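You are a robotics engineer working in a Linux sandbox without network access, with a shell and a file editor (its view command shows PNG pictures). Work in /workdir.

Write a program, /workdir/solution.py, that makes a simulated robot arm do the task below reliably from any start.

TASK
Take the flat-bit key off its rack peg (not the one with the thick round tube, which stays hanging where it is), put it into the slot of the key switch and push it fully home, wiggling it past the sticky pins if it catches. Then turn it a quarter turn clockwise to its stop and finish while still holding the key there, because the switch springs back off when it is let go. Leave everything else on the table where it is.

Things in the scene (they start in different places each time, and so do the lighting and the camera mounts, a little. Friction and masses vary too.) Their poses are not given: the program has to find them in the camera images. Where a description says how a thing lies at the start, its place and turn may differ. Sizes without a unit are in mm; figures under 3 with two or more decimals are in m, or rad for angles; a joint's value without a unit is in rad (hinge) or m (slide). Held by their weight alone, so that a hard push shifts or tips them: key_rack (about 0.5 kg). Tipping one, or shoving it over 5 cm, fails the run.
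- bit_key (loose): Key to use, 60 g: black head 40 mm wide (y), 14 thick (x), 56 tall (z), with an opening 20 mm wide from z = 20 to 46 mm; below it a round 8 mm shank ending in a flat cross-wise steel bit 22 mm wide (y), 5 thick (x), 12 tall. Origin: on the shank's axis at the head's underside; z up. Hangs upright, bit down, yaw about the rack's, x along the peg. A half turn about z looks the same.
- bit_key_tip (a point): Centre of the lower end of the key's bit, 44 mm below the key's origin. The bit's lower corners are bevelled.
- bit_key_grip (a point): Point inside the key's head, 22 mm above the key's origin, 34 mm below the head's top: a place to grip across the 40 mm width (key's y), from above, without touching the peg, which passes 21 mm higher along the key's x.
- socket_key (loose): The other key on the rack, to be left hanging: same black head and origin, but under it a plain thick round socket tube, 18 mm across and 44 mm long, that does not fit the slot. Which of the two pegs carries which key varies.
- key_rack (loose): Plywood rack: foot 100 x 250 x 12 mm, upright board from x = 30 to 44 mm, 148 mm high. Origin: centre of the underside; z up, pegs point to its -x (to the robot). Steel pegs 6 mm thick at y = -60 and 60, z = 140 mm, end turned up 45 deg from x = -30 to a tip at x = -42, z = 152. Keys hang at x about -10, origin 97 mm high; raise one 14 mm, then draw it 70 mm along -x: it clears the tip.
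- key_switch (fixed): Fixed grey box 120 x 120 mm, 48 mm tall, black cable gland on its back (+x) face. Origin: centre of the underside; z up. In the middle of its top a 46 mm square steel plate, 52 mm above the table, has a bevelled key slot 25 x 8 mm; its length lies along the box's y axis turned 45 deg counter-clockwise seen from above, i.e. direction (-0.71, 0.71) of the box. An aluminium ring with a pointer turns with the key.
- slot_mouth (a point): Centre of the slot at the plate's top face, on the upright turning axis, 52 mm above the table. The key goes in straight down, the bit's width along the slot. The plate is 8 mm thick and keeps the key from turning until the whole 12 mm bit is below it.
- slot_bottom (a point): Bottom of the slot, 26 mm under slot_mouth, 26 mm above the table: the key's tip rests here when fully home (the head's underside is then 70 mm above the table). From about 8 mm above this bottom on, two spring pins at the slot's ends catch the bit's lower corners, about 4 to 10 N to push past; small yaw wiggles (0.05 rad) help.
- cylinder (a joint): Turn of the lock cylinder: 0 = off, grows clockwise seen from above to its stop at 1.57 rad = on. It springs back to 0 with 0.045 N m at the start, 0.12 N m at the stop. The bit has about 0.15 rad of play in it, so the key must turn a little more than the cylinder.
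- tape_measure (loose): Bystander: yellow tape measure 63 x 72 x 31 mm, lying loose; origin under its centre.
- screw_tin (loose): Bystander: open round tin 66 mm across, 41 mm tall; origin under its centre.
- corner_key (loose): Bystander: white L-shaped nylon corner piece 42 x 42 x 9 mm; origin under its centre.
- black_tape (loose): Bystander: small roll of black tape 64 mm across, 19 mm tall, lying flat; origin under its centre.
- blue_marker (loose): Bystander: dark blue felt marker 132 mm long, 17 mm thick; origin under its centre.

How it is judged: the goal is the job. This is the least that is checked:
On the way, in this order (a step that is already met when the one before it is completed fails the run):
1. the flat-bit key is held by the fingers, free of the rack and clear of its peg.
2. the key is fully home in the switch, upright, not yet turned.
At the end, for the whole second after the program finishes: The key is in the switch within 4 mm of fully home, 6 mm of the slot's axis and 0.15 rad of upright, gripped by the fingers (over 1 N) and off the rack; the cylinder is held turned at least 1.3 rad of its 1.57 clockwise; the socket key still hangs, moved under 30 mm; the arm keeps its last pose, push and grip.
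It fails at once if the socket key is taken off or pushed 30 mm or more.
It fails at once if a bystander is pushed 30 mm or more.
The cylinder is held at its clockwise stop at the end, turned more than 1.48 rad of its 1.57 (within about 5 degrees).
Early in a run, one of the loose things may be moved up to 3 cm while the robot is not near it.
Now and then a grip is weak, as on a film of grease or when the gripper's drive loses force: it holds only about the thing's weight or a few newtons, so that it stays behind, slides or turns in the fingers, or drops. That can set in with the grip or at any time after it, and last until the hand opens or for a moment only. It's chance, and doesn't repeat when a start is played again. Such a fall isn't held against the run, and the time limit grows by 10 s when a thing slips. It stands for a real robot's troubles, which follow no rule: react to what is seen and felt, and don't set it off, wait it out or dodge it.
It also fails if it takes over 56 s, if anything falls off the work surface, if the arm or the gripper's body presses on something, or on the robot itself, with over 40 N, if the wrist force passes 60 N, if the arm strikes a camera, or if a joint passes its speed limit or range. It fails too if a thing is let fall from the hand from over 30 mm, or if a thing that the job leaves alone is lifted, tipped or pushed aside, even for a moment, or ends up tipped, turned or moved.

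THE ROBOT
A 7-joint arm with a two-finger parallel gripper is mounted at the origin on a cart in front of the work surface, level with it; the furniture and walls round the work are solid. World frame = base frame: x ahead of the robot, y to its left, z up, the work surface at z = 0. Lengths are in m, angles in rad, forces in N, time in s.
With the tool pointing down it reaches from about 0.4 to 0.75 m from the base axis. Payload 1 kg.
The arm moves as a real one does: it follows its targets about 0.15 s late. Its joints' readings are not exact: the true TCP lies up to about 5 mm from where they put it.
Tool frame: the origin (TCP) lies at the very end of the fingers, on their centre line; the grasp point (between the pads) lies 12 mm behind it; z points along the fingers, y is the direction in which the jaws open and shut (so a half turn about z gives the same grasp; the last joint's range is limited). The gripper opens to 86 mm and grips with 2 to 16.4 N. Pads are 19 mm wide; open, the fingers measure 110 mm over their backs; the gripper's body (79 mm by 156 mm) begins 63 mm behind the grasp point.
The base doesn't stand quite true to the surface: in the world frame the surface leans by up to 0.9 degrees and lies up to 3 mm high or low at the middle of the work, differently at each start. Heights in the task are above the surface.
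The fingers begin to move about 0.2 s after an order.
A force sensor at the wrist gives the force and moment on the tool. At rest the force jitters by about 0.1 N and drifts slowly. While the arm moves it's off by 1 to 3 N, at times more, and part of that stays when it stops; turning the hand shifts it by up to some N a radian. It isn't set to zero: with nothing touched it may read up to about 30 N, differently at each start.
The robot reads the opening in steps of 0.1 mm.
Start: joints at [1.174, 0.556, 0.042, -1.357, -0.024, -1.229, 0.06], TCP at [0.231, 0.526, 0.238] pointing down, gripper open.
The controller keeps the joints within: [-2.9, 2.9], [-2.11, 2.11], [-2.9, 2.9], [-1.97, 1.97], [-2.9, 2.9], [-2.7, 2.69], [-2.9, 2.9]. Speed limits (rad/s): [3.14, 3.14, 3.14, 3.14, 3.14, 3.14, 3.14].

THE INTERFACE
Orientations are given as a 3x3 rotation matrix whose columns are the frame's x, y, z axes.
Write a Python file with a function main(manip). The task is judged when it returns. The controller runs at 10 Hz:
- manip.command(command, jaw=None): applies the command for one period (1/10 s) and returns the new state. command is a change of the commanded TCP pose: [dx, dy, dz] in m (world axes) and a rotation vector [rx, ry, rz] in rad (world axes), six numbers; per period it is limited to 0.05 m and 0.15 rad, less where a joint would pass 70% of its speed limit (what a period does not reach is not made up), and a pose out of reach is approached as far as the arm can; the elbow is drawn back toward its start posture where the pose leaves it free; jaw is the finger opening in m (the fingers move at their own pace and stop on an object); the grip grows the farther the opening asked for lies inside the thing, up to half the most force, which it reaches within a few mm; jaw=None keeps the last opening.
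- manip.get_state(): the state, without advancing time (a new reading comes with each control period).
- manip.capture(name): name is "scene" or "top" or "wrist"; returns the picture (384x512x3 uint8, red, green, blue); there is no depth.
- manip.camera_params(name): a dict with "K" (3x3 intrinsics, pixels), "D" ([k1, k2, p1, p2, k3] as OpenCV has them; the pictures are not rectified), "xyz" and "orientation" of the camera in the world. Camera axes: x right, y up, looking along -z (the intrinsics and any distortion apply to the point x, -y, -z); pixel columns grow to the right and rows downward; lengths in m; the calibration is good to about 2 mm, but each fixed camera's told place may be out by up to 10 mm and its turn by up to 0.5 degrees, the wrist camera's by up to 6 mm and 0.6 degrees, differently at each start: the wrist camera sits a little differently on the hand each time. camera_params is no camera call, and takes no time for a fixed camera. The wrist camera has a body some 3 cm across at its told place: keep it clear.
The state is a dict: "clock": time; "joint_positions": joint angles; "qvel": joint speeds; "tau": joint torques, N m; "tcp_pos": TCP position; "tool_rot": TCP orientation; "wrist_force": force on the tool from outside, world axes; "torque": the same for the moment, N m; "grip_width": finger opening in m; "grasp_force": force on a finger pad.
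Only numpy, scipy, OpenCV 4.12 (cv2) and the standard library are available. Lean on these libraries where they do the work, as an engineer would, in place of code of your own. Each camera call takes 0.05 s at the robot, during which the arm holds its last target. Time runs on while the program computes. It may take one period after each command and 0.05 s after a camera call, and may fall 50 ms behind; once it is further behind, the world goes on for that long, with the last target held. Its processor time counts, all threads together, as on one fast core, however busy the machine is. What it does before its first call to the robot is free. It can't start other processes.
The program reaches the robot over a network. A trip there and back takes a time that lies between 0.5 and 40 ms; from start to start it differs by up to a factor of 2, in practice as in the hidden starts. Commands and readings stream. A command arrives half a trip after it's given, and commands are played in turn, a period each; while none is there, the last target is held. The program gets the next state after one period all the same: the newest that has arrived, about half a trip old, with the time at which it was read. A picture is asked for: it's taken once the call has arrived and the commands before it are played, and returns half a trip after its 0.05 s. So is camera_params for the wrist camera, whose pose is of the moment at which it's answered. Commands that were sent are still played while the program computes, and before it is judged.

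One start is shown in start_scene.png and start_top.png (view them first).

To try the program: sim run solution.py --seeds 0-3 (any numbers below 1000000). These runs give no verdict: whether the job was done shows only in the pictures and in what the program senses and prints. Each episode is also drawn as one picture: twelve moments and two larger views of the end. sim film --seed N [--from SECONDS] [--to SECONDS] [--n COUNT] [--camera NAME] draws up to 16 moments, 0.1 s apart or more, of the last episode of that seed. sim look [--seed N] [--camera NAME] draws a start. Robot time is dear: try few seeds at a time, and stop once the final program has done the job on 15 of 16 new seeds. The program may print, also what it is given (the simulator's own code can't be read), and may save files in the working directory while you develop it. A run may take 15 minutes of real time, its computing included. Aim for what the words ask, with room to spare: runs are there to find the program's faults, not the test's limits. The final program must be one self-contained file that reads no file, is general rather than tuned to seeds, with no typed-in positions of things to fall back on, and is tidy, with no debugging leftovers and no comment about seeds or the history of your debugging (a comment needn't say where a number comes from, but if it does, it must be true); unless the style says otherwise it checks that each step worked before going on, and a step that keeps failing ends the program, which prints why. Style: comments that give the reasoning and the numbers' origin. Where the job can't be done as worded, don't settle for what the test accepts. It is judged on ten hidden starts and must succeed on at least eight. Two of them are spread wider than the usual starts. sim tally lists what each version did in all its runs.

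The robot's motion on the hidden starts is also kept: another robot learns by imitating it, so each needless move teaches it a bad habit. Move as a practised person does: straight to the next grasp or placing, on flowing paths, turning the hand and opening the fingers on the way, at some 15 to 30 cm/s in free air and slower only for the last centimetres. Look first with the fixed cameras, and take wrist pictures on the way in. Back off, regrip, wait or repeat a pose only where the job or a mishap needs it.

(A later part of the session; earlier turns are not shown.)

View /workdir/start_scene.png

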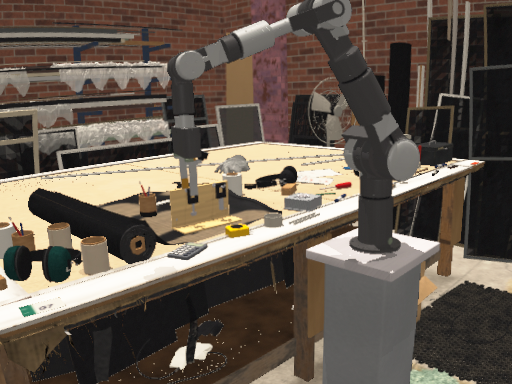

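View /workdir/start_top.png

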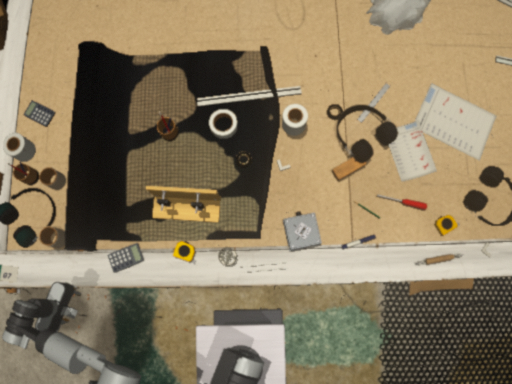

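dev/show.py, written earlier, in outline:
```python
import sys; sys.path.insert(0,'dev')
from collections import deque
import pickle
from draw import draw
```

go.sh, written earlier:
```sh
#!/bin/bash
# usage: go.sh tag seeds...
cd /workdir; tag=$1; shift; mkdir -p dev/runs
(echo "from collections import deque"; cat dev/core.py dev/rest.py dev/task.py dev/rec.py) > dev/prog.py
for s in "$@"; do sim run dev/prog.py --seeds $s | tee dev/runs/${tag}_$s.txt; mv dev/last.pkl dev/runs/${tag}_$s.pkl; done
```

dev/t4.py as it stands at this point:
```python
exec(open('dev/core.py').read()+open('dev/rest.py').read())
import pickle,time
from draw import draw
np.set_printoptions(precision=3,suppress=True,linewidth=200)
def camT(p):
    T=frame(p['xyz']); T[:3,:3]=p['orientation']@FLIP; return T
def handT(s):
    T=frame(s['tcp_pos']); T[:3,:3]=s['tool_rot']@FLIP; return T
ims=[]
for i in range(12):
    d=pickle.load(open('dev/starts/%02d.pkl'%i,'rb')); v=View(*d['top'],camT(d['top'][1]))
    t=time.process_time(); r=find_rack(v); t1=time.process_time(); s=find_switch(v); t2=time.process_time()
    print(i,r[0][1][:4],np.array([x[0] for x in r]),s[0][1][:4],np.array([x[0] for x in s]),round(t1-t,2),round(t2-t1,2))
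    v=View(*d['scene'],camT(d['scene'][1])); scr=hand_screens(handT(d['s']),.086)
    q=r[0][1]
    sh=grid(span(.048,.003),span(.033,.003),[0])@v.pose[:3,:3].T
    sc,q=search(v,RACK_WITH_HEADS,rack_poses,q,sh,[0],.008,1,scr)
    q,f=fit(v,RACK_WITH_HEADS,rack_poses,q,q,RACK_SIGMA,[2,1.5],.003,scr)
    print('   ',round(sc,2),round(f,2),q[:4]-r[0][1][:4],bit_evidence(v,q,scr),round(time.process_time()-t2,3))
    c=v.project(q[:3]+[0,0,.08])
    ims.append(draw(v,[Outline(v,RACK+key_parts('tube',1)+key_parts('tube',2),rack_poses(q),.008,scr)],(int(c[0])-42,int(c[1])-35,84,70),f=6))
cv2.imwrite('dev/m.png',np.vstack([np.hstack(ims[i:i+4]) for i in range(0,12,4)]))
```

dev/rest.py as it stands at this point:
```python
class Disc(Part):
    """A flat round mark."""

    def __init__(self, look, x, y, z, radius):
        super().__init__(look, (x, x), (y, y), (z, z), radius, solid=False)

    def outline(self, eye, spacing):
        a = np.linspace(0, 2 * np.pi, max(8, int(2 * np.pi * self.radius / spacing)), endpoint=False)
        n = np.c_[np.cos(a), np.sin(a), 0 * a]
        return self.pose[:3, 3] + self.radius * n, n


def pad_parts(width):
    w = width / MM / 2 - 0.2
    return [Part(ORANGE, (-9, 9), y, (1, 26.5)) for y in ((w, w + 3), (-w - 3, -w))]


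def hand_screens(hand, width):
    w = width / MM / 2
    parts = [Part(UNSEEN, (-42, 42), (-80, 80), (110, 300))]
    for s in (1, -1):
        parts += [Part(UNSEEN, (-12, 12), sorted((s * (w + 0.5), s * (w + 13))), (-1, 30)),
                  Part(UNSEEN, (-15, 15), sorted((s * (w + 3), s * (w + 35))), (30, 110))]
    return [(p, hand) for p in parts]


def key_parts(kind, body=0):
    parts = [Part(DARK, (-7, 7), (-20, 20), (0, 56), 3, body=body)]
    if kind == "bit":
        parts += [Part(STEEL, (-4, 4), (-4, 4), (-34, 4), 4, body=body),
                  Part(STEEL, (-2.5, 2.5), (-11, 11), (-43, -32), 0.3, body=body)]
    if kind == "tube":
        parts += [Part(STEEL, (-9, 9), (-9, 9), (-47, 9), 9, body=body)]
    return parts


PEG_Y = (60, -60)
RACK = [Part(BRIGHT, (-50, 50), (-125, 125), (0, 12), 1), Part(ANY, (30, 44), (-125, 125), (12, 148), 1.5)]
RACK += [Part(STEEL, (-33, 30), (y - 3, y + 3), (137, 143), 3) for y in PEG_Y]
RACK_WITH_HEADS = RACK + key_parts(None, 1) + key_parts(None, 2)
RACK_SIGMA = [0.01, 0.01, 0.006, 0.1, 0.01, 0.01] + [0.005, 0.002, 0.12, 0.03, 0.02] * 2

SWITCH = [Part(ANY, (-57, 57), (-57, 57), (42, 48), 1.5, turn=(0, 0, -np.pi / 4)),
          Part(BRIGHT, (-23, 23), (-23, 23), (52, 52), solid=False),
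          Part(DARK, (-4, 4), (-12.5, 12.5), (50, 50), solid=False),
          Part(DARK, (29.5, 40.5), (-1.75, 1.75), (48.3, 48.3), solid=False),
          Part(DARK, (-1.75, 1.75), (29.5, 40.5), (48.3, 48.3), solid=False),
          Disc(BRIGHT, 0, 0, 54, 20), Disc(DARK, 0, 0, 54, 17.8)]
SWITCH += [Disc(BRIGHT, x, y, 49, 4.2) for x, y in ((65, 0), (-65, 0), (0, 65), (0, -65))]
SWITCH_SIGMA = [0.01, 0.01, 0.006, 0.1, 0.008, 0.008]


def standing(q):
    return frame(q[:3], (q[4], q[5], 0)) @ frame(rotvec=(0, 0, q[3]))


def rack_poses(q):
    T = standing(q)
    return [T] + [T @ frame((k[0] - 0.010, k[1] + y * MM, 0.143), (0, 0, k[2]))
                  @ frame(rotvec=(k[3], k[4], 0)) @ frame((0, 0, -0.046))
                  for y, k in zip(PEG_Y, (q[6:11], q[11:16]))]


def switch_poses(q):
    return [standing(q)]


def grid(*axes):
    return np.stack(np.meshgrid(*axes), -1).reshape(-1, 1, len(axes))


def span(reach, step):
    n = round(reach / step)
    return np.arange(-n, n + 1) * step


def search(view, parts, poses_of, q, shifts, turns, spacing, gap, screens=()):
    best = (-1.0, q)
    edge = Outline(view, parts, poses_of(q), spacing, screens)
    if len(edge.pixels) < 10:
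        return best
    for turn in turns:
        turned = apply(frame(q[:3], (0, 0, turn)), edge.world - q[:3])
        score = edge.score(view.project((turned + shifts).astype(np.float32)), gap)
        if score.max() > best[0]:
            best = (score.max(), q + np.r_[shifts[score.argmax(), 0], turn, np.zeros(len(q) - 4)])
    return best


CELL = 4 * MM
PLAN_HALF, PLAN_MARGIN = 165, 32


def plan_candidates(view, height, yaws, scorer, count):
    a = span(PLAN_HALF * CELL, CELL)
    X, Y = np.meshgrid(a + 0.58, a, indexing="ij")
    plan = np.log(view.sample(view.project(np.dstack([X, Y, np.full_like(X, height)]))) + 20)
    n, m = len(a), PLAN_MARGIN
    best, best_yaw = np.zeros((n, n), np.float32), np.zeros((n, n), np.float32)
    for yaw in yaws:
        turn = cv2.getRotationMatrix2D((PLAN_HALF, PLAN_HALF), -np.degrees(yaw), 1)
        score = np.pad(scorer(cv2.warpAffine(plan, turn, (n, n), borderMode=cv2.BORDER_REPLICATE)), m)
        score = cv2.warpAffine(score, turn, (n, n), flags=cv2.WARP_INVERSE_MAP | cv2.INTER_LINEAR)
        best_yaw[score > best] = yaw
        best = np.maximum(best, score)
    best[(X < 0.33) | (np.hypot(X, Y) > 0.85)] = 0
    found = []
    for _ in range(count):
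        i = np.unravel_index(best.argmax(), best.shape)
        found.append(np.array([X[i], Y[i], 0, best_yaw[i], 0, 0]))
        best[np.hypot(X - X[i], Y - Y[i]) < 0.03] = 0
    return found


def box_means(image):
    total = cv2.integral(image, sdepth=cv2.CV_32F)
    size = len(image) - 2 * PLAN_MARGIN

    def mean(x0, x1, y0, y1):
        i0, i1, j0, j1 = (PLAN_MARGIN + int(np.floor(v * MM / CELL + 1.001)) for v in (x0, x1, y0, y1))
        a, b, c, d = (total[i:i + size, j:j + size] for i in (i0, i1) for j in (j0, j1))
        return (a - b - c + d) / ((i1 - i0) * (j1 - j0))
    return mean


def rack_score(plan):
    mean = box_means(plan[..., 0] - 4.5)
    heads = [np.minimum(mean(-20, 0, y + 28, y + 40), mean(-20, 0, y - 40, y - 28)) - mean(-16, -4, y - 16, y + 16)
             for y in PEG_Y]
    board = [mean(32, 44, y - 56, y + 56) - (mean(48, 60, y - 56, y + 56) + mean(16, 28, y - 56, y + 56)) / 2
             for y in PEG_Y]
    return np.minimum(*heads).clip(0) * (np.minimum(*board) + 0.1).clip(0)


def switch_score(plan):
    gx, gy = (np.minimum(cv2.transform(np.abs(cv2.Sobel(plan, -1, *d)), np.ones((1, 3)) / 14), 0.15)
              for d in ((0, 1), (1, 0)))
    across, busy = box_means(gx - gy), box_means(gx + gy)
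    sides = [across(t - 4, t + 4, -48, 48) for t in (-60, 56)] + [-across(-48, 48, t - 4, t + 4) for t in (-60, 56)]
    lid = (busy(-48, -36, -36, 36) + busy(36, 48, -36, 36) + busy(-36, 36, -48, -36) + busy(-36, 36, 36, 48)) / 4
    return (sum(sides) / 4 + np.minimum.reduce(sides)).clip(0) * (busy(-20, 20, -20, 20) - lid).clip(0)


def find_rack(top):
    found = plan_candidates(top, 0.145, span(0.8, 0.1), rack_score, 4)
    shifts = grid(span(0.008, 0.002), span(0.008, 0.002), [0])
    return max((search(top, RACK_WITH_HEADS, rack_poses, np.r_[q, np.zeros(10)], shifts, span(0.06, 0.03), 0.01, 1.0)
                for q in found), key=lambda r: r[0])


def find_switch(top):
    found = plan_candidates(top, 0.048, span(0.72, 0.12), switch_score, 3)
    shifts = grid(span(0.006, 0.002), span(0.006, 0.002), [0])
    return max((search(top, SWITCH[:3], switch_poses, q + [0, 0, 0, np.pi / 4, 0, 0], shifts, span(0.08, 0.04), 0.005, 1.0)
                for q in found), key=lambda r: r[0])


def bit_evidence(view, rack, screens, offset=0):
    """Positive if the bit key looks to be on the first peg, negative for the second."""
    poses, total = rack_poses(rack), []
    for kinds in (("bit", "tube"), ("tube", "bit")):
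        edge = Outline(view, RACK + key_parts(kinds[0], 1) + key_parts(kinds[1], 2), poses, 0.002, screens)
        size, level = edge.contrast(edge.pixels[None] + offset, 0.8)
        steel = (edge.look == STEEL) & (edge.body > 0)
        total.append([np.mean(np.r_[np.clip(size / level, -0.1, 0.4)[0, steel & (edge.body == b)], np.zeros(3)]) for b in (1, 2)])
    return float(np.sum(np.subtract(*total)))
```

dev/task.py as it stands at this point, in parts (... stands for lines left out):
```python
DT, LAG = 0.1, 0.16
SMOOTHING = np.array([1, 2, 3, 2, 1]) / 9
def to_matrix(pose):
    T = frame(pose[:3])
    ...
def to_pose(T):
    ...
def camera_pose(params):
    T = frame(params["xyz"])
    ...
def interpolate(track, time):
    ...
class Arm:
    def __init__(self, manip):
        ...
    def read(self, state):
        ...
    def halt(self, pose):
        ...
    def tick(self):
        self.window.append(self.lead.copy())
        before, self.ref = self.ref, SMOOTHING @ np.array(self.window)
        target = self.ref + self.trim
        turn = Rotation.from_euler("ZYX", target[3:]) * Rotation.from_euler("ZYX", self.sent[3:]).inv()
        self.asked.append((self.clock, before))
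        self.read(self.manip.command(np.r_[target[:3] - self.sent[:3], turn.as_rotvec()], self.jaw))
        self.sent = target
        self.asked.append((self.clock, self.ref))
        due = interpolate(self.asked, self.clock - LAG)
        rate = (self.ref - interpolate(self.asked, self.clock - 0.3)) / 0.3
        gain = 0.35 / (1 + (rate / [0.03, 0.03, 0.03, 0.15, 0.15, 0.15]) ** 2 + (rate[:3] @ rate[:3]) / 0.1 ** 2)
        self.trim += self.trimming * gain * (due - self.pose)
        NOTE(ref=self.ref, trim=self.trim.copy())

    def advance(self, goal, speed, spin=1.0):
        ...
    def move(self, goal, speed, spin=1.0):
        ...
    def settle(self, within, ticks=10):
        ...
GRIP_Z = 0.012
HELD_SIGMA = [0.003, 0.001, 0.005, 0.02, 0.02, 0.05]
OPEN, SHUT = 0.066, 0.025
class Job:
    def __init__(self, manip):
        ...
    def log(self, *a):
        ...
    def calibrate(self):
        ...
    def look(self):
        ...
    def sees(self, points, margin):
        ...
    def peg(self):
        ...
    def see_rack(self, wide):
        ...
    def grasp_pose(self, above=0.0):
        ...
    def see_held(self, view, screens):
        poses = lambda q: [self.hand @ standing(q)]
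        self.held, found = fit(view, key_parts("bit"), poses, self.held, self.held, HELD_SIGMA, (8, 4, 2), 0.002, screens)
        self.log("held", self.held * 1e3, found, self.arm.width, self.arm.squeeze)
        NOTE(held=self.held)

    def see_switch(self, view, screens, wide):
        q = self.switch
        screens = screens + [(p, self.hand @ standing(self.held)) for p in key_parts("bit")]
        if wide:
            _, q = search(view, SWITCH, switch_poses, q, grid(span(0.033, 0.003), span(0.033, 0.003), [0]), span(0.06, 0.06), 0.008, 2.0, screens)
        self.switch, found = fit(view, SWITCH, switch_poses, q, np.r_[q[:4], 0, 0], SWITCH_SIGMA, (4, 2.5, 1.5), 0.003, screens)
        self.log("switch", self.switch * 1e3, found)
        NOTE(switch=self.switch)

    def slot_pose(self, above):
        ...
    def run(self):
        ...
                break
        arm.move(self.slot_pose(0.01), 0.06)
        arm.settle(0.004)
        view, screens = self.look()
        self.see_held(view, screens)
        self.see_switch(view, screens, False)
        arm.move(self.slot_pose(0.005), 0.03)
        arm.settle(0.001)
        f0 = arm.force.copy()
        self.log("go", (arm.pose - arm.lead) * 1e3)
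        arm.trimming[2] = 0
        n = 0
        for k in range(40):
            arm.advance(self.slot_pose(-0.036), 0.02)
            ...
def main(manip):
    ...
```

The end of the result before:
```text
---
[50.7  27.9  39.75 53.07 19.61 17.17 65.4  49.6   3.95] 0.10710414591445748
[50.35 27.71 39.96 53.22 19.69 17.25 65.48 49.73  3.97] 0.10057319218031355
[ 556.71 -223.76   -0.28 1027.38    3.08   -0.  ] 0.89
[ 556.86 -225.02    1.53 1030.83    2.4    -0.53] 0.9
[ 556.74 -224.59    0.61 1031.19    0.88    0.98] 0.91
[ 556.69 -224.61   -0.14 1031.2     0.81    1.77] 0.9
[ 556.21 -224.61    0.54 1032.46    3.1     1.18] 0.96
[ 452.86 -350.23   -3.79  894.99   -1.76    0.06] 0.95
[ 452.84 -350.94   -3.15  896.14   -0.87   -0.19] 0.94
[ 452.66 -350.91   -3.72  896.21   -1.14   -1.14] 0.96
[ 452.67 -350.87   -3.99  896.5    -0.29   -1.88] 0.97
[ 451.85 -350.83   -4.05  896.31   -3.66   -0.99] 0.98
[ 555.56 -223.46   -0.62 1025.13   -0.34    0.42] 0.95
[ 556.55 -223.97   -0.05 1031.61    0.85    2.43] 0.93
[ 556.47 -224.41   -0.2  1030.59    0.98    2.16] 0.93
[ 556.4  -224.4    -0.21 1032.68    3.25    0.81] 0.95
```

```bash
cd /workdir; python3 - <<'E'
s=open('dev/rest.py').read()
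a=s.index("SWITCH = [");b=s.index("SWITCH_SIGMA")
s=s[:a]+'''MARKS = [Part(BRIGHT, (-23, 23), (-23, 23), (52, 52), solid=False),
         Part(DARK, (-4, 4), (-12.5, 12.5), (50.3, 50.3), solid=False),
         Part(DARK, (27.8, 40), (-1.8, 1.8), (48.3, 48.3), solid=False),
         Part(DARK, (-1.8, 1.8), (27.8, 40), (48.3, 48.3), solid=False),
         Disc(BRIGHT, 0, 0, 53.2, 19.7), Disc(DARK, 0, 0, 53.2, 17.2)]
MARKS += [Disc(BRIGHT, x, y, 49.7, 4) for x, y in ((65.5, 0), (-65.5, 0), (0, 65.5), (0, -65.5))]
SWITCH = [Part(ANY, (-57, 57), (-57, 57), (42, 48), 1.5, turn=(0, 0, -np.pi / 4))] + MARKS
'''+s[b:]
open('dev/rest.py','w').write(s)
s=open('dev/task.py').read()
s=s.replace("fit(view, SWITCH, switch_poses, q, np.r_[q[:4], 0, 0], SWITCH_SIGMA, (4, 2.5, 1.5), 0.003","fit(view, MARKS, switch_poses, q, np.r_[q[:4], 0, 0], SWITCH_SIGMA, (4, 2.5, 1.5), 0.002")
s=s.replace("gain = 0.35","gain = 0.22").replace("arm.settle(0.001)","arm.settle(0.0015,4)").replace("> 14:","> 16:").replace('key_parts("bit"), poses','key_parts(None), poses')
open('dev/task.py','w').write(s)
E
dev/go.sh a 0 3
```

```text
seed 0: ran (15.87 s, 0.1 s of it while the program computed)
  peaks (forces smoothed over 0.04 s; joint_speed as a share of its limit): {'wrist_N': 18.95, 'joint_speed': 0.41}
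  printed:
    0.24 mount [-0.0029 -0.0018  0.0035  0.0032  0.0032  0.    ] 0.989
    0.24 top 0.87797487 [ 0.622  0.112  0.    -0.3  ] 0.6145984 [ 0.564  -0.222   0.      1.0254] -0.166
    2.47 rack [ 612.0866  112.9886    1.0812 -290.9863    9.2041   -0.6957    2.1467   -0.0179   -5.8827    3.0325    0.2534    0.3685   -0.5185    2.7104   -2.9403    2.1877] 0.82 -0.475
    3.43 rack [ 613.5104  111.8693    1.2958 -295.9831    4.201     6.968     0.6482   -0.1018   14.9923   -0.5235   -8.8759   -0.5657   -2.3262   -3.8085    7.4329   -1.5688] 0.742 -0.563
    4.73 grip 0.04 8.189 [-0.2675  0.0787 -0.1678 -0.048   0.7032 -0.1551]
    5.30 held [  0.679    0.1607 -10.8063  -1.2243   9.2924   6.9214] 0.946 0.04 8.189
    7.67 held [  0.7325   0.2072 -10.7628  -0.2184  10.1565   6.0886] 1.0 0.04 8.188
    7.67 switch [ 554.8862 -223.0041   -1.342  1025.9966    0.7218    1.9626] 0.964
    8.63 held [  0.7719   0.2044 -10.7403  -0.6266   9.7605   6.0438] 1.0 0.04 8.189
    8.63 switch [ 556.0025 -223.6454    0.0368 1033.7173    1.6072    3.999 ] 0.915
    9.03 go [ 0.7029  0.0646  1.24   -4.2541 -0.8519 -0.5987]
    9.13 [ 0.4191  0.4033  5.2901 -1.9471 -0.4459  0.1602] 4.871 [ 0.1  0.3 -0.4] 0.04 8.189
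    9.23 [ 0.0412  0.4569  4.4831 -0.6074 -0.0249  0.7919] 4.111 [-0.1  0.4 -0.6] 0.04 8.189
    9.33 [-0.2326  0.4778  3.7042 -0.0483  0.1705  1.0685] 2.778 [ 0.3  0.5 -0.5] 0.04 8.189
    9.43 [-0.3038  0.395   2.6277  0.1021  0.1923  0.9008] 1.0 [ 0.1  0.5 -0.3] 0.04 8.189
    9.53 [-0.2531  0.2696  1.1193  0.1017  0.156   0.6315] -1.0 [ 0.5  0.3 -0.9] 0.04 8.189
    9.63 [-0.0942  0.1222 -0.6992  0.0011  0.0624  0.2589] -3.0 [ 0.5  0.3 -0.5] 0.04 8.189
    9.73 [ 0.1244  0.0165 -2.6021  0.0265 -0.046  -0.1558] -5.0 [ 0.1  0.3 -0.7] 0.04 8.189
    9.83 [ 0.3444 -0.1577 -4.4647 -0.0915 -0.1024 -0.6818] -7.0 [ 0.2  0.4 -0.3] 0.04 8.189
    9.93 [ 0.5915 -0.2978 -6.3004 -0.1544 -0.1777 -1.2353] -9.0 [-0.4  0.5 -0.5] 0.04 8.189
    10.03 [ 0.6241 -0.3861 -8.2101 -0.213  -0.1821 -1.5328] -11.0 [ 0.2  1.  -1. ] 0.04 8.189
    10.13 [ -0.0616   0.0711 -10.6388   0.0029  -0.0416   0.2506] -13.0 [ 0.6  0.8 -1.1] 0.04 8.189
    10.23 [  0.0196  -0.182  -11.5019  -0.0052   0.3751  -0.511 ] -15.0 [-0.8  1.   4. ] 0.04 8.195
    10.33 [  0.1494  -0.4504 -11.9208   0.1401   0.936   -1.1048] -17.0 [-1.6  1.6  9.8] 0.04 8.204
    10.43 [  0.2085  -0.5832 -12.2455   0.3603   1.4515  -1.4715] -19.0 [-2.8  2.4 15.3] 0.04 8.215
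    10.53 [  0.9427  -1.7762 -12.9113  -0.1955   2.2924  -4.9625] -21.0 [-2.7  0.2  5.5] 0.04 8.218
    10.63 [ -0.9883  -1.255  -20.9761  -1.1085   1.5195   0.4979] -23.0 [ 0.5 -1.7  0.4] 0.04 8.177
    10.73 [ -0.7439  -1.0797 -21.1698  -0.2008   1.8565   0.3279] -25.0 [-1.1 -0.9  6. ] 0.04 8.186
    10.83 [ -0.4037  -1.3034 -22.6796  -0.7837   1.4433  -0.7221] -27.0 [-1.4 -0.8  6.6] 0.04 8.189
    10.93 [ -0.196   -1.2179 -24.8622  -0.6016   1.2396  -0.9433] -29.0 [-0.9 -1.3  4.5] 0.04 8.191
    11.03 [ -0.2114  -1.1996 -26.8019  -0.5192   1.2796  -0.8246] -31.0 [-1.1 -1.3  5.9] 0.04 8.189
    11.13 [ -0.2015  -1.1814 -27.7551  -0.612    1.5301  -0.5703] -32.889 [-2.2 -0.8 10.6] 0.04 8.199
    11.23 [ -0.1342  -1.1565 -27.8194  -0.1709   2.0399  -0.7662] -34.444 [-3.6  0.7 16.8] 0.04 8.215
    11.29 held [  0.6072   0.25   -10.3283   0.3995  11.9614  11.063 ] 1.0 0.04 8.221
    11.29 switch [ 556.0259 -224.1373   -0.2136 1032.1946    2.3014    4.6876] 0.897
    11.39 [ -0.2175  -0.5693 -28.5609   1.8586   1.4301  -1.2212] -0.007 [-3.8  0.6 17.6] [-0.037 -0.086  0.018] 0.04 8.216
    11.49 [ -0.2341  -0.5172 -28.6492  -2.165    1.1244  -1.6616] -0.037 [-3.5  0.5 16.5] [-0.105 -0.165  0.033] 0.04 8.209
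    11.59 [ -0.2787  -0.3387 -28.6611 -23.6908   0.5031  -2.8823] -0.097 [-2.2 -0.1 15.6] [-0.299 -0.444  0.066] 0.04 8.195
    11.69 [ -0.4075  -0.2308 -28.6333 -69.7807  -0.6148  -4.134 ] -0.177 [-1.  -1.9 12.4] [-0.538 -0.693  0.068] 0.04 8.185
    11.79 [  -0.5912   -0.2486  -28.5858 -136.7929   -1.2839   -3.9435] -0.267 [ 0.1 -2.6  7.4] [-0.759 -0.926  0.08 ] 0.04 8.176
    11.89 [  -0.6625   -0.2084  -28.5624 -218.4441   -1.9363   -3.3181] -0.357 [ 1.4 -3.9  4.9] [-0.902 -1.038  0.095] 0.04 8.17
    11.99 [  -0.6917   -0.198   -28.5167 -305.8979   -2.2665   -2.632 ] -0.447 [ 1.3 -3.1  4.8] [-0.978 -1.049  0.107] 0.04 8.169
    12.09 [  -0.764    -0.1827  -28.5256 -395.0919   -2.3539   -1.8359] -0.537 [ 1.9 -3.1  4.9] [-1.009 -1.012  0.114] 0.04 8.167
    12.19 [  -0.8018   -0.1625  -28.5239 -484.8579   -2.3744   -1.2176] -0.627 [ 1.3 -3.9  5.1] [-1.036 -0.969  0.129] 0.04 8.167
    12.29 [  -0.8304   -0.1456  -28.495  -574.6664   -2.3862   -0.7135] -0.717 [ 1.3 -3.2  5. ] [-1.046 -0.928  0.136] 0.04 8.166
    12.39 [  -0.9654   -0.0712  -28.5057 -663.3312   -2.0495   -0.1626] -0.807 [ 0.5 -3.2  4.9] [-1.059 -0.851  0.201] 0.04 8.166
    12.49 [  -1.0128   -0.0052  -28.4872 -752.0173   -1.8317    0.1017] -0.897 [ 0.8 -2.7  5.8] [-1.071 -0.812  0.246] 0.04 8.166
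    12.59 [  -1.0605    0.0589  -28.4651 -842.0801   -1.7233    0.3769] -0.987 [ 0.7 -3.3  5.9] [-1.062 -0.735  0.27 ] 0.04 8.165
    12.69 [  -1.0958    0.1362  -28.4736 -933.5523   -1.7035    0.7165] -1.077 [ 0.6 -4.1  6.3] [-1.067 -0.691  0.226] 0.04 8.173
    12.79 [   -1.0967     0.1976   -28.4432 -1023.9902    -1.6579     0.9376] -1.167 [ 0.3 -3.6  5.4] [-1.079 -0.623  0.226] 0.04 8.164
    12.89 [   -1.1356     0.267    -28.4712 -1114.0884    -1.4173     1.0671] -1.257 [ 0.2 -4.5  6.4] [-1.065 -0.568  0.227] 0.04 8.164
    12.99 [   -1.1624     0.3301   -28.4542 -1203.6413    -1.2209     1.1375] -1.342 [ 0.4 -5.   6.9] [-1.024 -0.487  0.246] 0.04 8.164
    13.09 [   -1.158      0.4181   -28.4483 -1289.3138    -0.9896     1.1292] -1.415 [ 0.6 -3.9  6.9] [-1.001 -0.427  0.258] 0.04 8.164
    13.19 [   -1.1461     0.4779   -28.4242 -1366.4675    -0.7593     1.0365] -1.472 [ 0.3 -4.   7.7] [-0.983 -0.372  0.271] 0.04 8.164
    13.29 [   -1.1569     0.548    -28.4548 -1430.8043    -0.4049     0.924 ] -1.517 [ 0.1 -4.5  7.1] [-0.961 -0.329  0.279] 0.04 8.165
    13.39 [   -1.1266     0.5839   -28.4278 -1483.2395    -0.1638     0.815 ] -1.557 [ 0.2 -4.4  7.7] [-0.918 -0.273  0.297] 0.04 8.165
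    13.49 [   -1.1026     0.616    -28.4192 -1527.8439     0.1196     0.7607] -1.597 [-1.1 -4.   7.7] [-0.897 -0.231  0.301] 0.04 8.165
    13.59 [   -1.0736     0.6884   -28.4422 -1569.2863     0.4068     0.7752] -1.637 [-0.2 -4.4  7.6] [-0.851 -0.208  0.299] 0.04 8.172
    13.69 [   -1.0588     0.7198   -28.4633 -1609.5816     0.6477     0.6474] -1.677 [-0.5 -3.8  8.3] [-0.824 -0.157  0.321] 0.04 8.172
    13.79 [   -1.0385     0.736    -28.4477 -1649.6386     0.778      0.5276] -1.717 [-1.3 -4.8  8.7] [-0.796 -0.123  0.327] 0.04 8.172
    13.89 [   -1.0181     0.7604   -28.4623 -1689.59       0.8813     0.3922] -1.757 [-1.1 -4.   8.3] [-0.741 -0.074  0.331] 0.04 8.172
    13.99 [   -0.9552     0.9439   -28.5185 -1724.8829     1.0916     0.3414] -1.797 [-1.6 -3.8  9.5] [-0.656 -0.067  0.514] 0.04 8.195
    14.09 [   -0.5921     0.7608   -28.537  -1762.0913     0.0369     0.0586] -1.835 [-1.4 -4.2  8.4] [-0.728 -0.145  0.602] 0.04 8.191
    14.19 [   -0.2221     0.4897   -28.5566 -1799.618     -1.0538    -0.0107] -1.866 [-0.5 -5.2  7.3] [-0.841 -0.236  0.611] 0.041 8.203
    14.29 [    0.0094     0.1885   -28.6113 -1833.2748    -1.9389     0.1899] -1.886 [ 0.2 -5.2  6.6] [-0.905 -0.341  0.624] 0.041 8.206
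    14.39 [    0.0995     0.0994   -28.6258 -1859.9546    -2.2621     0.3541] -1.895 [ 0.5 -6.1  6. ] [-0.943 -0.37   0.618] 0.041 8.197
    14.49 [    0.1516     0.0986   -28.66   -1875.0913    -2.3639    -1.1548] -1.897 [ 0.2 -5.7  6.7] [-0.91  -0.362  0.625] 0.041 8.197
    14.56 held [ -2.6816  -0.0837 -10.9335   8.1309   6.2259   5.4405] 0.717 0.041 8.196
    14.56 switch [ 556.616  -224.06     -0.7477 1033.0459    1.9307    0.1113] 0.921
seed 0 drawn, picture: /workdir/pics/film_17_0.png
1 run
seed 3: ran (14.72 s, 0.12 s of it while the program computed)
  peaks (forces smoothed over 0.04 s; joint_speed as a share of its limit): {'wrist_N': 17.12, 'joint_speed': 0.54}
  printed:
    0.28 mount [ 0.0007 -0.0001  0.0042  0.0018  0.0022  0.0004] 1.0
    0.28 top 0.80619705 [0.572 0.212 0.    0.07 ] 0.7462401 [ 0.592  -0.074   0.      0.6254] -0.226
    2.21 rack [572.8731 224.168   -4.6724  46.1893   5.2081 -16.3961   3.6338   0.1711  28.5657   3.5803   0.4773   1.6859  -0.2742  -7.1733  -1.4996   6.9884] 0.742 -0.117
    3.08 rack [574.0946 222.7732  -5.8852  40.0334   9.1434 -11.5184   1.6927   1.1209  22.8679  11.8278  -3.3439   0.2496   0.0313  -2.0335  -3.7074  -3.9466] 0.786 -0.113
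    4.28 grip 0.04 8.197 [-0.5826 -0.3614 -2.6278  0.2362  3.884  -1.7049]
    4.84 held [  1.5859   0.0431 -11.1144  -0.7886   3.1489  -9.6636] 0.967 0.04 8.2
    6.91 held [  1.5908   0.0475 -11.0284   2.2768   2.8133  -7.7954] 1.0 0.04 8.2
    6.91 switch [590.2365 -65.8705  -4.3002 620.4669  -0.4134   0.905 ] 0.887
    7.88 held [  1.62     0.0288 -10.9987   2.4799   2.4402  -7.7933] 1.0 0.04 8.2
    7.88 switch [591.4127 -66.7713  -4.4377 625.2396  -0.9583   0.5974] 0.966
    8.48 go [-1.3897  0.4577 -0.1635 -1.0009  2.0102  1.4036]
    8.58 [-1.4663  0.3688  4.296  -0.5191  2.2197  1.6881] 4.778 [ 0.   0.1 -0.1] 0.04 8.2
    8.68 [-1.4671  0.306   4.0746 -0.309   2.1035  1.688 ] 4.111 [-0.1  0.4  0. ] 0.04 8.2
    8.78 [-1.319   0.2539  3.5919 -0.1963  1.7873  1.44  ] 2.778 [-0.2  0.3  0.1] 0.04 8.2
    8.88 [-1.0255  0.1706  2.5546 -0.1097  1.3665  1.1293] 1.0 [-0.2 -0.2 -0. ] 0.04 8.2
    8.98 [-0.525   0.0921  1.0887 -0.1429  0.6517  0.6302] -1.0 [ 0.7 -0.3  0.1] 0.04 8.2
    9.08 [ 0.0769  0.0169 -0.5854 -0.1195 -0.1719 -0.0383] -3.0 [ 0.2  0.7 -0. ] 0.04 8.2
    9.18 [ 0.4239 -0.2008 -2.3018 -0.1589 -0.2999 -0.493 ] -5.0 [-0.3 -0.2  0.1] 0.04 8.2
    9.28 [ 0.8347 -0.6973 -3.9764 -0.4368 -0.5117 -1.3441] -7.0 [-0.9 -0.5  0.4] 0.04 8.2
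    9.38 [ 1.1642 -0.9958 -5.6286 -0.5761 -0.675  -1.9316] -9.0 [-1.5 -0.8  0.1] 0.04 8.2
    9.48 [ 1.2314 -0.995  -7.3349 -0.6958 -0.7545 -1.852 ] -11.0 [-1.8 -1.2  1.1] 0.04 8.2
    9.58 [ 1.0977 -0.8156 -9.5947 -0.5807 -1.182  -1.9633] -13.0 [-1.4 -1.2  0.7] 0.04 8.2
    9.68 [  0.9924  -0.3937 -11.1495  -0.3039  -1.3172  -1.6944] -15.0 [-1.9 -0.9  4. ] 0.04 8.201
    9.78 [  1.692    0.0025 -11.3786   0.0003  -3.4379  -3.0118] -17.0 [-2.7  0.   9.2] 0.04 8.201
    9.88 [  3.1644   1.069  -11.9358   1.261   -6.7967  -4.6315] -19.0 [-2.2  0.3 13.1] 0.04 8.201
    9.98 [  4.3487   1.8005 -12.5222   1.5231  -9.6748  -5.7391] -21.0 [-2.4  1.1 15.6] 0.04 8.205
    10.08 [  5.413    2.6066 -13.5313   2.1348 -12.1986  -6.6154] -23.0 [-1.8  2.5 17. ] 0.04 8.206
    10.15 held [-0.9282  0.1164 -9.2534 -2.26    6.3615 94.216 ] 0.989 0.04 8.205
    10.15 switch [591.2781 -67.036   -4.5534 624.3402  -0.7962  -1.2653] 0.917
    10.25 [ -0.0676  -0.8825 -13.6521  -1.8316 -12.4638  -6.4767] -0.014 [-1.1  2.  17.2] [-0.011 -0.102  0.001] 0.04 8.203
    10.35 [ -0.2133  -1.0285 -13.7687  -6.7459 -12.7706  -6.3607] -0.044 [-0.9  2.3 16.2] [ 0.014 -0.199  0.006] 0.04 8.203
    10.45 [ -1.1118  -1.505  -13.9161 -28.7941 -11.6491  -5.7243] -0.104 [ 0.2  1.5 12.5] [-0.208 -0.548  0.021] 0.04 8.2
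    10.55 [ -6.1634  -2.9491 -15.6165 -77.6813  -3.2497   1.0617] -0.184 [1.9 1.1 0.6] [-0.4   -0.793 -0.024] 0.04 8.2
    10.65 [  -9.3966   -3.9542  -16.6419 -144.1012    3.9122    5.3475] -0.274 [ 1.4 -0.5 -2.6] [-0.667 -0.895  0.038] 0.04 8.198
    10.75 [  -9.7328   -3.604   -16.2655 -213.6505    5.7835    6.1684] -0.364 [ 3.7 -0.1 -4.2] [-0.778 -0.969  0.422] 0.04 8.228
    10.85 [ -11.054    -3.7598  -16.1444 -301.6325   10.0365    7.9334] -0.454 [ 2.2  0.1 -2.6] [-0.741 -0.608  0.423] 0.041 8.207
    10.95 [ -11.8139   -3.6655  -16.1033 -391.245    13.0044    8.4568] -0.544 [ 0.3  0.  -1.1] [-0.653 -0.285  0.426] 0.041 8.208
    11.05 [ -11.5208   -3.0755  -16.0697 -482.0674   13.307     8.2269] -0.634 [-0.9  0.5  0.7] [-0.486 -0.115  0.404] 0.042 8.213
    11.15 [ -10.728    -2.4121  -16.1022 -572.569    12.4425    7.3734] -0.724 [-1.   0.3  0.7] [-0.376 -0.007  0.377] 0.041 8.213
    11.25 [  -8.8052   -2.2357  -16.1899 -670.4223    8.151     5.2716] -0.814 [-0.   0.3  0.2] [-0.627 -0.344  0.09 ] 0.033 0.0
    11.35 [  -7.4045   -4.289   -15.5308 -763.6257    4.7956    1.9515] -0.904 [-0.2 -0.1  0.8] [-0.702 -0.275  0.04 ] 0.026 0.309
    11.45 [  -6.373    -4.1056  -15.746  -853.3557    2.6314    1.1396] -0.994 [-1.   0.   0.8] [-0.598 -0.276  0.05 ] 0.025 0.0
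    11.55 [  -5.3452   -3.9641  -15.7924 -943.0179    0.1636    0.6987] -1.084 [-0.1 -0.2  1.1] [-0.604 -0.295  0.041] 0.025 0.0
    11.65 [   -5.166     -4.0714   -15.7913 -1033.312     -0.2617     0.0944] -1.174 [ 0.5 -1.   0.5] [-0.605 -0.286  0.048] 0.025 0.0
    11.75 [   -5.0619    -3.8403   -15.8543 -1123.1004    -0.3164    -0.0593] -1.264 [ 0.3 -0.2  0.1] [-0.589 -0.282  0.055] 0.025 0.0
    11.85 [   -5.1058    -3.7966   -15.8644 -1212.6359    -0.2031    -0.2712] -1.348 [ 0.2 -0.   0. ] [-0.608 -0.279  0.059] 0.025 0.0
    11.95 [   -5.1952    -3.7134   -15.8944 -1298.4972     0.0438    -0.3789] -1.422 [0.6 0.3 0.4] [-0.591 -0.285  0.058] 0.025 0.0
    12.05 [   -5.2771    -3.629    -15.9378 -1375.7226     0.2077    -0.4641] -1.478 [-0.3 -0.8  0.4] [-0.606 -0.282  0.066] 0.025 0.0
    12.15 [   -5.3761    -3.5851   -15.9616 -1440.0336     0.3471    -0.5506] -1.524 [-0.3 -0.5  1. ] [-0.602 -0.279  0.062] 0.025 0.0
    12.25 [   -5.4589    -3.581    -15.9621 -1492.5487     0.4395    -0.5332] -1.564 [-0.3 -0.4  1.5] [-0.591 -0.283  0.072] 0.025 0.0
    12.35 [   -5.5175    -3.6034   -15.9387 -1537.2121     0.4603    -0.4258] -1.604 [-0.2 -0.2  0.8] [-0.598 -0.277  0.069] 0.025 0.0
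    12.45 [   -5.5438    -3.6711   -15.9057 -1578.6653     0.4042    -0.3528] -1.644 [-0.  -0.5  0.5] [-0.598 -0.278  0.07 ] 0.025 0.0
    12.55 [   -5.5732    -3.6764   -15.8866 -1619.0328     0.4235    -0.3241] -1.684 [-0.4 -0.6  0.9] [-0.598 -0.276  0.06 ] 0.025 0.0
    12.65 [   -5.5799    -3.6629   -15.8594 -1659.1488     0.4101    -0.2685] -1.724 [-0.3 -0.8  0.9] [-0.606 -0.283  0.073] 0.025 0.0
    12.75 [   -5.5607    -3.6681   -15.8123 -1699.1988     0.3455    -0.1958] -1.764 [-0.2 -0.9  0.7] [-0.612 -0.275  0.07 ] 0.025 0.0
    12.85 [   -5.59      -3.6592   -15.831  -1739.2146     0.3549    -0.2565] -1.804 [-0.5 -0.6  0.5] [-0.596 -0.279  0.074] 0.025 0.0
    12.95 [   -5.6005    -3.649    -15.8112 -1778.9903     0.3184    -0.2727] -1.842 [ 0.4 -0.1  0.6] [-0.604 -0.275  0.076] 0.025 0.0
    13.05 [   -5.6194    -3.6647   -15.821  -1817.3587     0.343     -0.3093] -1.873 [-0.2 -0.4  0.7] [-0.608 -0.27   0.073] 0.025 0.0
    13.15 [   -5.603     -3.6686   -15.8142 -1851.5296     0.3026    -0.2909] -1.893 [-0.  -0.6  0.5] [-0.615 -0.263  0.061] 0.025 0.0
    13.25 [   -5.6653    -3.746    -15.787  -1879.1229     0.0707    -0.6936] -1.902 [-0.6 -0.5  0.6] [-0.594 -0.293  0.07 ] 0.025 0.0
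    13.35 [   -5.8871    -4.6451   -15.8436 -1893.2701    -2.3903    -3.7718] -1.904 [-0.5 -0.6  1.4] [-0.595 -0.267  0.069] 0.025 0.0
    13.42 held [-1.3675  0.1168 -8.7898 -2.1416  6.3259 94.6939] 0.214 0.025 0.0
    13.42 switch [591.5439 -66.6971  -4.4092 626.6304   2.2023  -1.0006] 0.93
seed 3 drawn, picture: /workdir/pics/film_18_3.png
1 run
```

```bash
cd /workdir; cat > dev/tl.py <<'E'
from show import *
name,t0,t1=sys.argv[1],float(sys.argv[2]),float(sys.argv[3])
L=pickle.load(open('dev/runs/%s.pkl'%name,'rb')); f0=None; held=sw=None
for i,e in enumerate(L):
    if e[0]=='note':
        held=e[1].get('held',held); sw=e[1].get('switch',sw)
    if e[0]=='cmd' and t0<=e[3]['clock']<=t1:
        s=e[3]; H=frame(s['tcp_pos']); H[:3,:3]=s['tool_rot']@FLIP
        if f0 is None: f0,m0=s['wrist_force'],s['torque']
        S=standing(sw); K=np.linalg.inv(S)@H@standing(held); R=S[:3,:3]
        m=(s['torque']-m0)@R; n=L[i+1][1] if L[i+1][0]=='note' else {}
        print('%.2f'%s['clock'],'tip',(apply(K,(0,0,-.044))-[0,0,.052])*1e3,'yaw %.3f'%np.arctan2(K[1,0],K[0,0]),'F',((s['wrist_force']-f0)@R).round(1),'Fm',np.array([-m[1],m[0]])/.215,'Mz %.3f'%m[2],'trim',n.get('trim',np.zeros(3))[:3]@R*1e3,'w %.1f %.2f'%(s['grip_width']*1e3,s['grasp_force']))
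E
python3 dev/tl.py a_0 8.7 11.3; echo; python3 dev/tl.py a_3 8 10.2; python3 dev/show.py a_3 3 9
```

View /workdir/dev/m.png

```text
8.73 tip [-1.03 -1.19  7.6 ] yaw -0.010 F [0. 0. 0.] Fm [-0.  0.] Mz 0.000 trim [ -3.84  -0.13 -10.17] w 40.0 8.19
8.83 tip [-0.29 -1.09  7.36] yaw -0.009 F [-0.4  0.5 -0.3] Fm [-0.1   0.07] Mz 0.007 trim [-3.76  0.4  -9.9 ] w 40.0 8.19
8.93 tip [-0.17 -0.9   7.02] yaw -0.007 F [-0.8  0.9 -0.1] Fm [-0.16  0.06] Mz 0.001 trim [-3.71  0.85 -9.69] w 40.0 8.19
9.03 tip [ 0.46 -0.58  6.24] yaw -0.004 F [-0.9  0.3  0.4] Fm [-0.18  0.07] Mz 0.005 trim [-3.8   1.15 -9.51] w 40.0 8.19
9.13 tip [ 0.58 -0.12  5.29] yaw -0.002 F [-0.6  0.4 -0. ] Fm [-0.1   0.03] Mz 0.004 trim [-3.92  1.28 -9.51] w 40.0 8.19
9.23 tip [0.41 0.26 4.48] yaw -0.001 F [-0.6  0.6 -0.2] Fm [-0.09  0.04] Mz 0.001 trim [-4.01  1.27 -9.51] w 40.0 8.19
9.33 tip [0.28 0.52 3.7 ] yaw -0.000 F [-0.3  0.3 -0.1] Fm [-0.08  0.06] Mz 0.000 trim [-4.08  1.18 -9.51] w 40.0 8.19
9.43 tip [0.17 0.52 2.63] yaw 0.000 F [-0.5  0.5  0.1] Fm [-0.1   0.06] Mz -0.003 trim [-4.12  1.08 -9.51] w 40.0 8.19
9.53 tip [0.09 0.39 1.12] yaw 0.000 F [-0.4  0.  -0.5] Fm [-0.09  0.  ] Mz -0.003 trim [-4.14  1.   -9.51] w 40.0 8.19
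9.63 tip [ 0.05  0.15 -0.7 ] yaw 0.000 F [-0.4  0.  -0.1] Fm [-0.08  0.07] Mz 0.004 trim [-4.15  0.97 -9.51] w 40.0 8.19
9.73 tip [ 0.08 -0.12 -2.6 ] yaw 0.000 F [-0.6  0.3 -0.3] Fm [-0.16  0.01] Mz -0.001 trim [-4.17  0.99 -9.51] w 40.0 8.19
9.83 tip [ 0.05 -0.43 -4.46] yaw -0.000 F [-0.5  0.4  0.1] Fm [-0.16  0.02] Mz -0.004 trim [-4.17  1.07 -9.51] w 40.0 8.19
9.93 tip [ 0.06 -0.76 -6.3 ] yaw -0.000 F [-0.6  0.9 -0.2] Fm [-0.2  0.1] Mz -0.003 trim [-4.18  1.21 -9.51] w 40.0 8.19
10.03 tip [ 0.   -0.85 -8.21] yaw -0.000 F [ 0.1  0.7 -0.6] Fm [-0.1   0.05] Mz 0.008 trim [-4.18  1.36 -9.51] w 40.0 8.19
10.13 tip [  0.04   0.06 -10.64] yaw 0.000 F [ 0.   0.2 -0.7] Fm [-0.07  0.03] Mz -0.005 trim [-4.19  1.35 -9.51] w 40.0 8.19
10.23 tip [ -0.16  -0.19 -11.5 ] yaw -0.000 F [-0.5  1.5  4.4] Fm [0.17 0.93] Mz -0.004 trim [-4.16  1.37 -9.51] w 40.0 8.19
10.33 tip [ -0.35  -0.47 -11.92] yaw 0.000 F [-0.3  2.5 10.2] Fm [0.32 2.6 ] Mz -0.002 trim [-4.09  1.44 -9.51] w 40.0 8.20
10.43 tip [ -0.47  -0.61 -12.24] yaw 0.000 F [-0.3  4.  15.7] Fm [0.49 4.13] Mz 0.013 trim [-4.01  1.55 -9.51] w 40.0 8.22
10.53 tip [ -1.16  -2.05 -12.91] yaw -0.000 F [-2.2  2.7  5.9] Fm [-0.82  3.91] Mz -0.008 trim [-3.79  1.91 -9.51] w 40.0 8.22
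10.63 tip [ -1.65   0.14 -20.98] yaw -0.001 F [-2.1 -1.   0.8] Fm [-1.13 -0.95] Mz -0.006 trim [-3.45  1.87 -9.51] w 40.0 8.18
10.73 tip [ -1.4    0.01 -21.17] yaw -0.000 F [-2.2  0.8  6.4] Fm [-1.79  0.74] Mz -0.002 trim [-3.18  1.85 -9.51] w 40.0 8.19
10.83 tip [ -1.39  -0.46 -22.68] yaw -0.001 F [-2.4  1.1  7. ] Fm [-1.68  0.5 ] Mz -0.002 trim [-2.89  1.91 -9.51] w 40.0 8.19
10.93 tip [ -1.2   -0.61 -24.86] yaw -0.001 F [-2.5  0.4  4.9] Fm [-1.95  0.28] Mz -0.011 trim [-2.65  2.01 -9.51] w 40.0 8.19
11.03 tip [ -1.19  -0.59 -26.8 ] yaw -0.001 F [-2.6  0.6  6.2] Fm [-2.07  0.4 ] Mz -0.001 trim [-2.41  2.1  -9.51] w 40.0 8.19
11.13 tip [ -1.18  -0.58 -27.75] yaw -0.001 F [-2.7  1.8 11. ] Fm [-1.88  1.82] Mz -0.009 trim [-2.17  2.19 -9.51] w 40.0 8.20
11.23 tip [ -1.16  -0.64 -27.82] yaw -0.000 F [-2.2  3.8 17.2] Fm [-1.73  3.43] Mz 0.008 trim [-1.95  2.29 -9.51] w 40.0 8.22

8.08 tip [-1.3   0.67  9.17] yaw -0.005 F [0. 0. 0.] Fm [-0.  0.] Mz 0.000 trim [-1.25  1.53 -0.99] w 40.0 8.20
8.18 tip [-1.23  0.79  8.82] yaw -0.005 F [-0.5 -0.5  0.2] Fm [-0.02 -0.05] Mz 0.004 trim [-1.08  1.6  -0.85] w 40.0 8.20
8.28 tip [-1.11  1.23  7.34] yaw -0.003 F [-0.1  0.4  0.2] Fm [-0.    0.01] Mz 0.003 trim [-0.91  1.53 -0.66] w 40.0 8.20
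8.38 tip [-0.82  1.27  5.97] yaw -0.002 F [-0.4 -0.1  0.5] Fm [ 0.05 -0.05] Mz 0.002 trim [-0.79  1.37 -0.49] w 40.0 8.20
8.48 tip [-0.97  1.26  4.83] yaw -0.001 F [-0.1  0.  -0.1] Fm [ 0.02 -0.09] Mz 0.003 trim [-0.62  1.16 -0.3 ] w 40.0 8.20
8.58 tip [-1.1   1.25  4.29] yaw -0.001 F [-0.   0.1 -0.2] Fm [ 0.02 -0.03] Mz 0.007 trim [-0.41  0.91 -0.3 ] w 40.0 8.20
8.68 tip [-1.13  1.2   4.07] yaw -0.000 F [ 0.   0.4 -0.1] Fm [ 0.01 -0.02] Mz 0.000 trim [-0.18  0.67 -0.3 ] w 40.0 8.20
8.78 tip [-1.02  1.06  3.59] yaw -0.000 F [-0.1  0.4  0. ] Fm [ 0.01 -0.02] Mz 0.000 trim [ 0.02  0.46 -0.3 ] w 40.0 8.20
8.88 tip [-0.81  0.8   2.55] yaw -0.000 F [-0.4 -0.1 -0.1] Fm [ 0.01 -0.08] Mz 0.002 trim [ 0.18  0.3  -0.3 ] w 40.0 8.20
8.98 tip [-0.41  0.42  1.09] yaw -0.000 F [ 0.3 -0.6 -0. ] Fm [ 0.03 -0.06] Mz 0.007 trim [ 0.26  0.22 -0.3 ] w 40.0 8.20
9.08 tip [ 0.08 -0.03 -0.58] yaw -0.000 F [ 0.4  0.5 -0.1] Fm [ 0.02 -0.02] Mz 0.003 trim [ 0.24  0.22 -0.3 ] w 40.0 8.20
9.18 tip [ 0.25 -0.44 -2.3 ] yaw -0.000 F [-0.5  0.   0. ] Fm [-0.43  0.  ] Mz 0.008 trim [ 0.19  0.31 -0.3 ] w 40.0 8.20
9.28 tip [ 0.3  -1.13 -3.98] yaw -0.000 F [-1.1  0.1  0.3] Fm [-0.89 -0.02] Mz 0.011 trim [ 0.14  0.53 -0.3 ] w 40.0 8.20
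9.38 tip [ 0.4  -1.59 -5.63] yaw -0.001 F [-1.8  0.3 -0. ] Fm [-1.61  0.02] Mz 0.009 trim [ 0.06  0.85 -0.3 ] w 40.0 8.20
9.48 tip [ 0.46 -1.63 -7.33] yaw -0.001 F [-2.3  0.1  1. ] Fm [-2.19  0.31] Mz 0.012 trim [-0.03  1.17 -0.3 ] w 40.0 8.20
9.58 tip [ 0.49 -1.41 -9.59] yaw -0.001 F [-2.  -0.2  0.6] Fm [-1.96 -0.11] Mz 0.017 trim [-0.12  1.45 -0.3 ] w 40.0 8.20
9.68 tip [  0.66  -0.99 -11.15] yaw -0.000 F [-2.3  0.4  3.9] Fm [-2.3   0.54] Mz 0.016 trim [-0.24  1.64 -0.3 ] w 40.0 8.20
9.78 tip [  1.57  -1.15 -11.37] yaw 0.000 F [-2.3  1.6  9.1] Fm [-2.    1.49] Mz 0.018 trim [-0.53  1.85 -0.3 ] w 40.0 8.20
9.88 tip [  3.58  -1.23 -11.92] yaw 0.001 F [-1.7  1.6 13. ] Fm [-1.47  2.01] Mz 0.022 trim [-1.2   2.05 -0.3 ] w 40.0 8.20
9.98 tip [  5.12  -1.39 -12.5 ] yaw 0.002 F [-1.4  2.3 15.5] Fm [-0.75  2.74] Mz 0.018 trim [-2.17  2.28 -0.3 ] w 40.0 8.21
10.08 tip [  6.6   -1.41 -13.5 ] yaw 0.002 F [-0.1  3.1 16.9] Fm [0.06 2.93] Mz 0.008 trim [-3.42  2.51 -0.31] w 40.0 8.21
```

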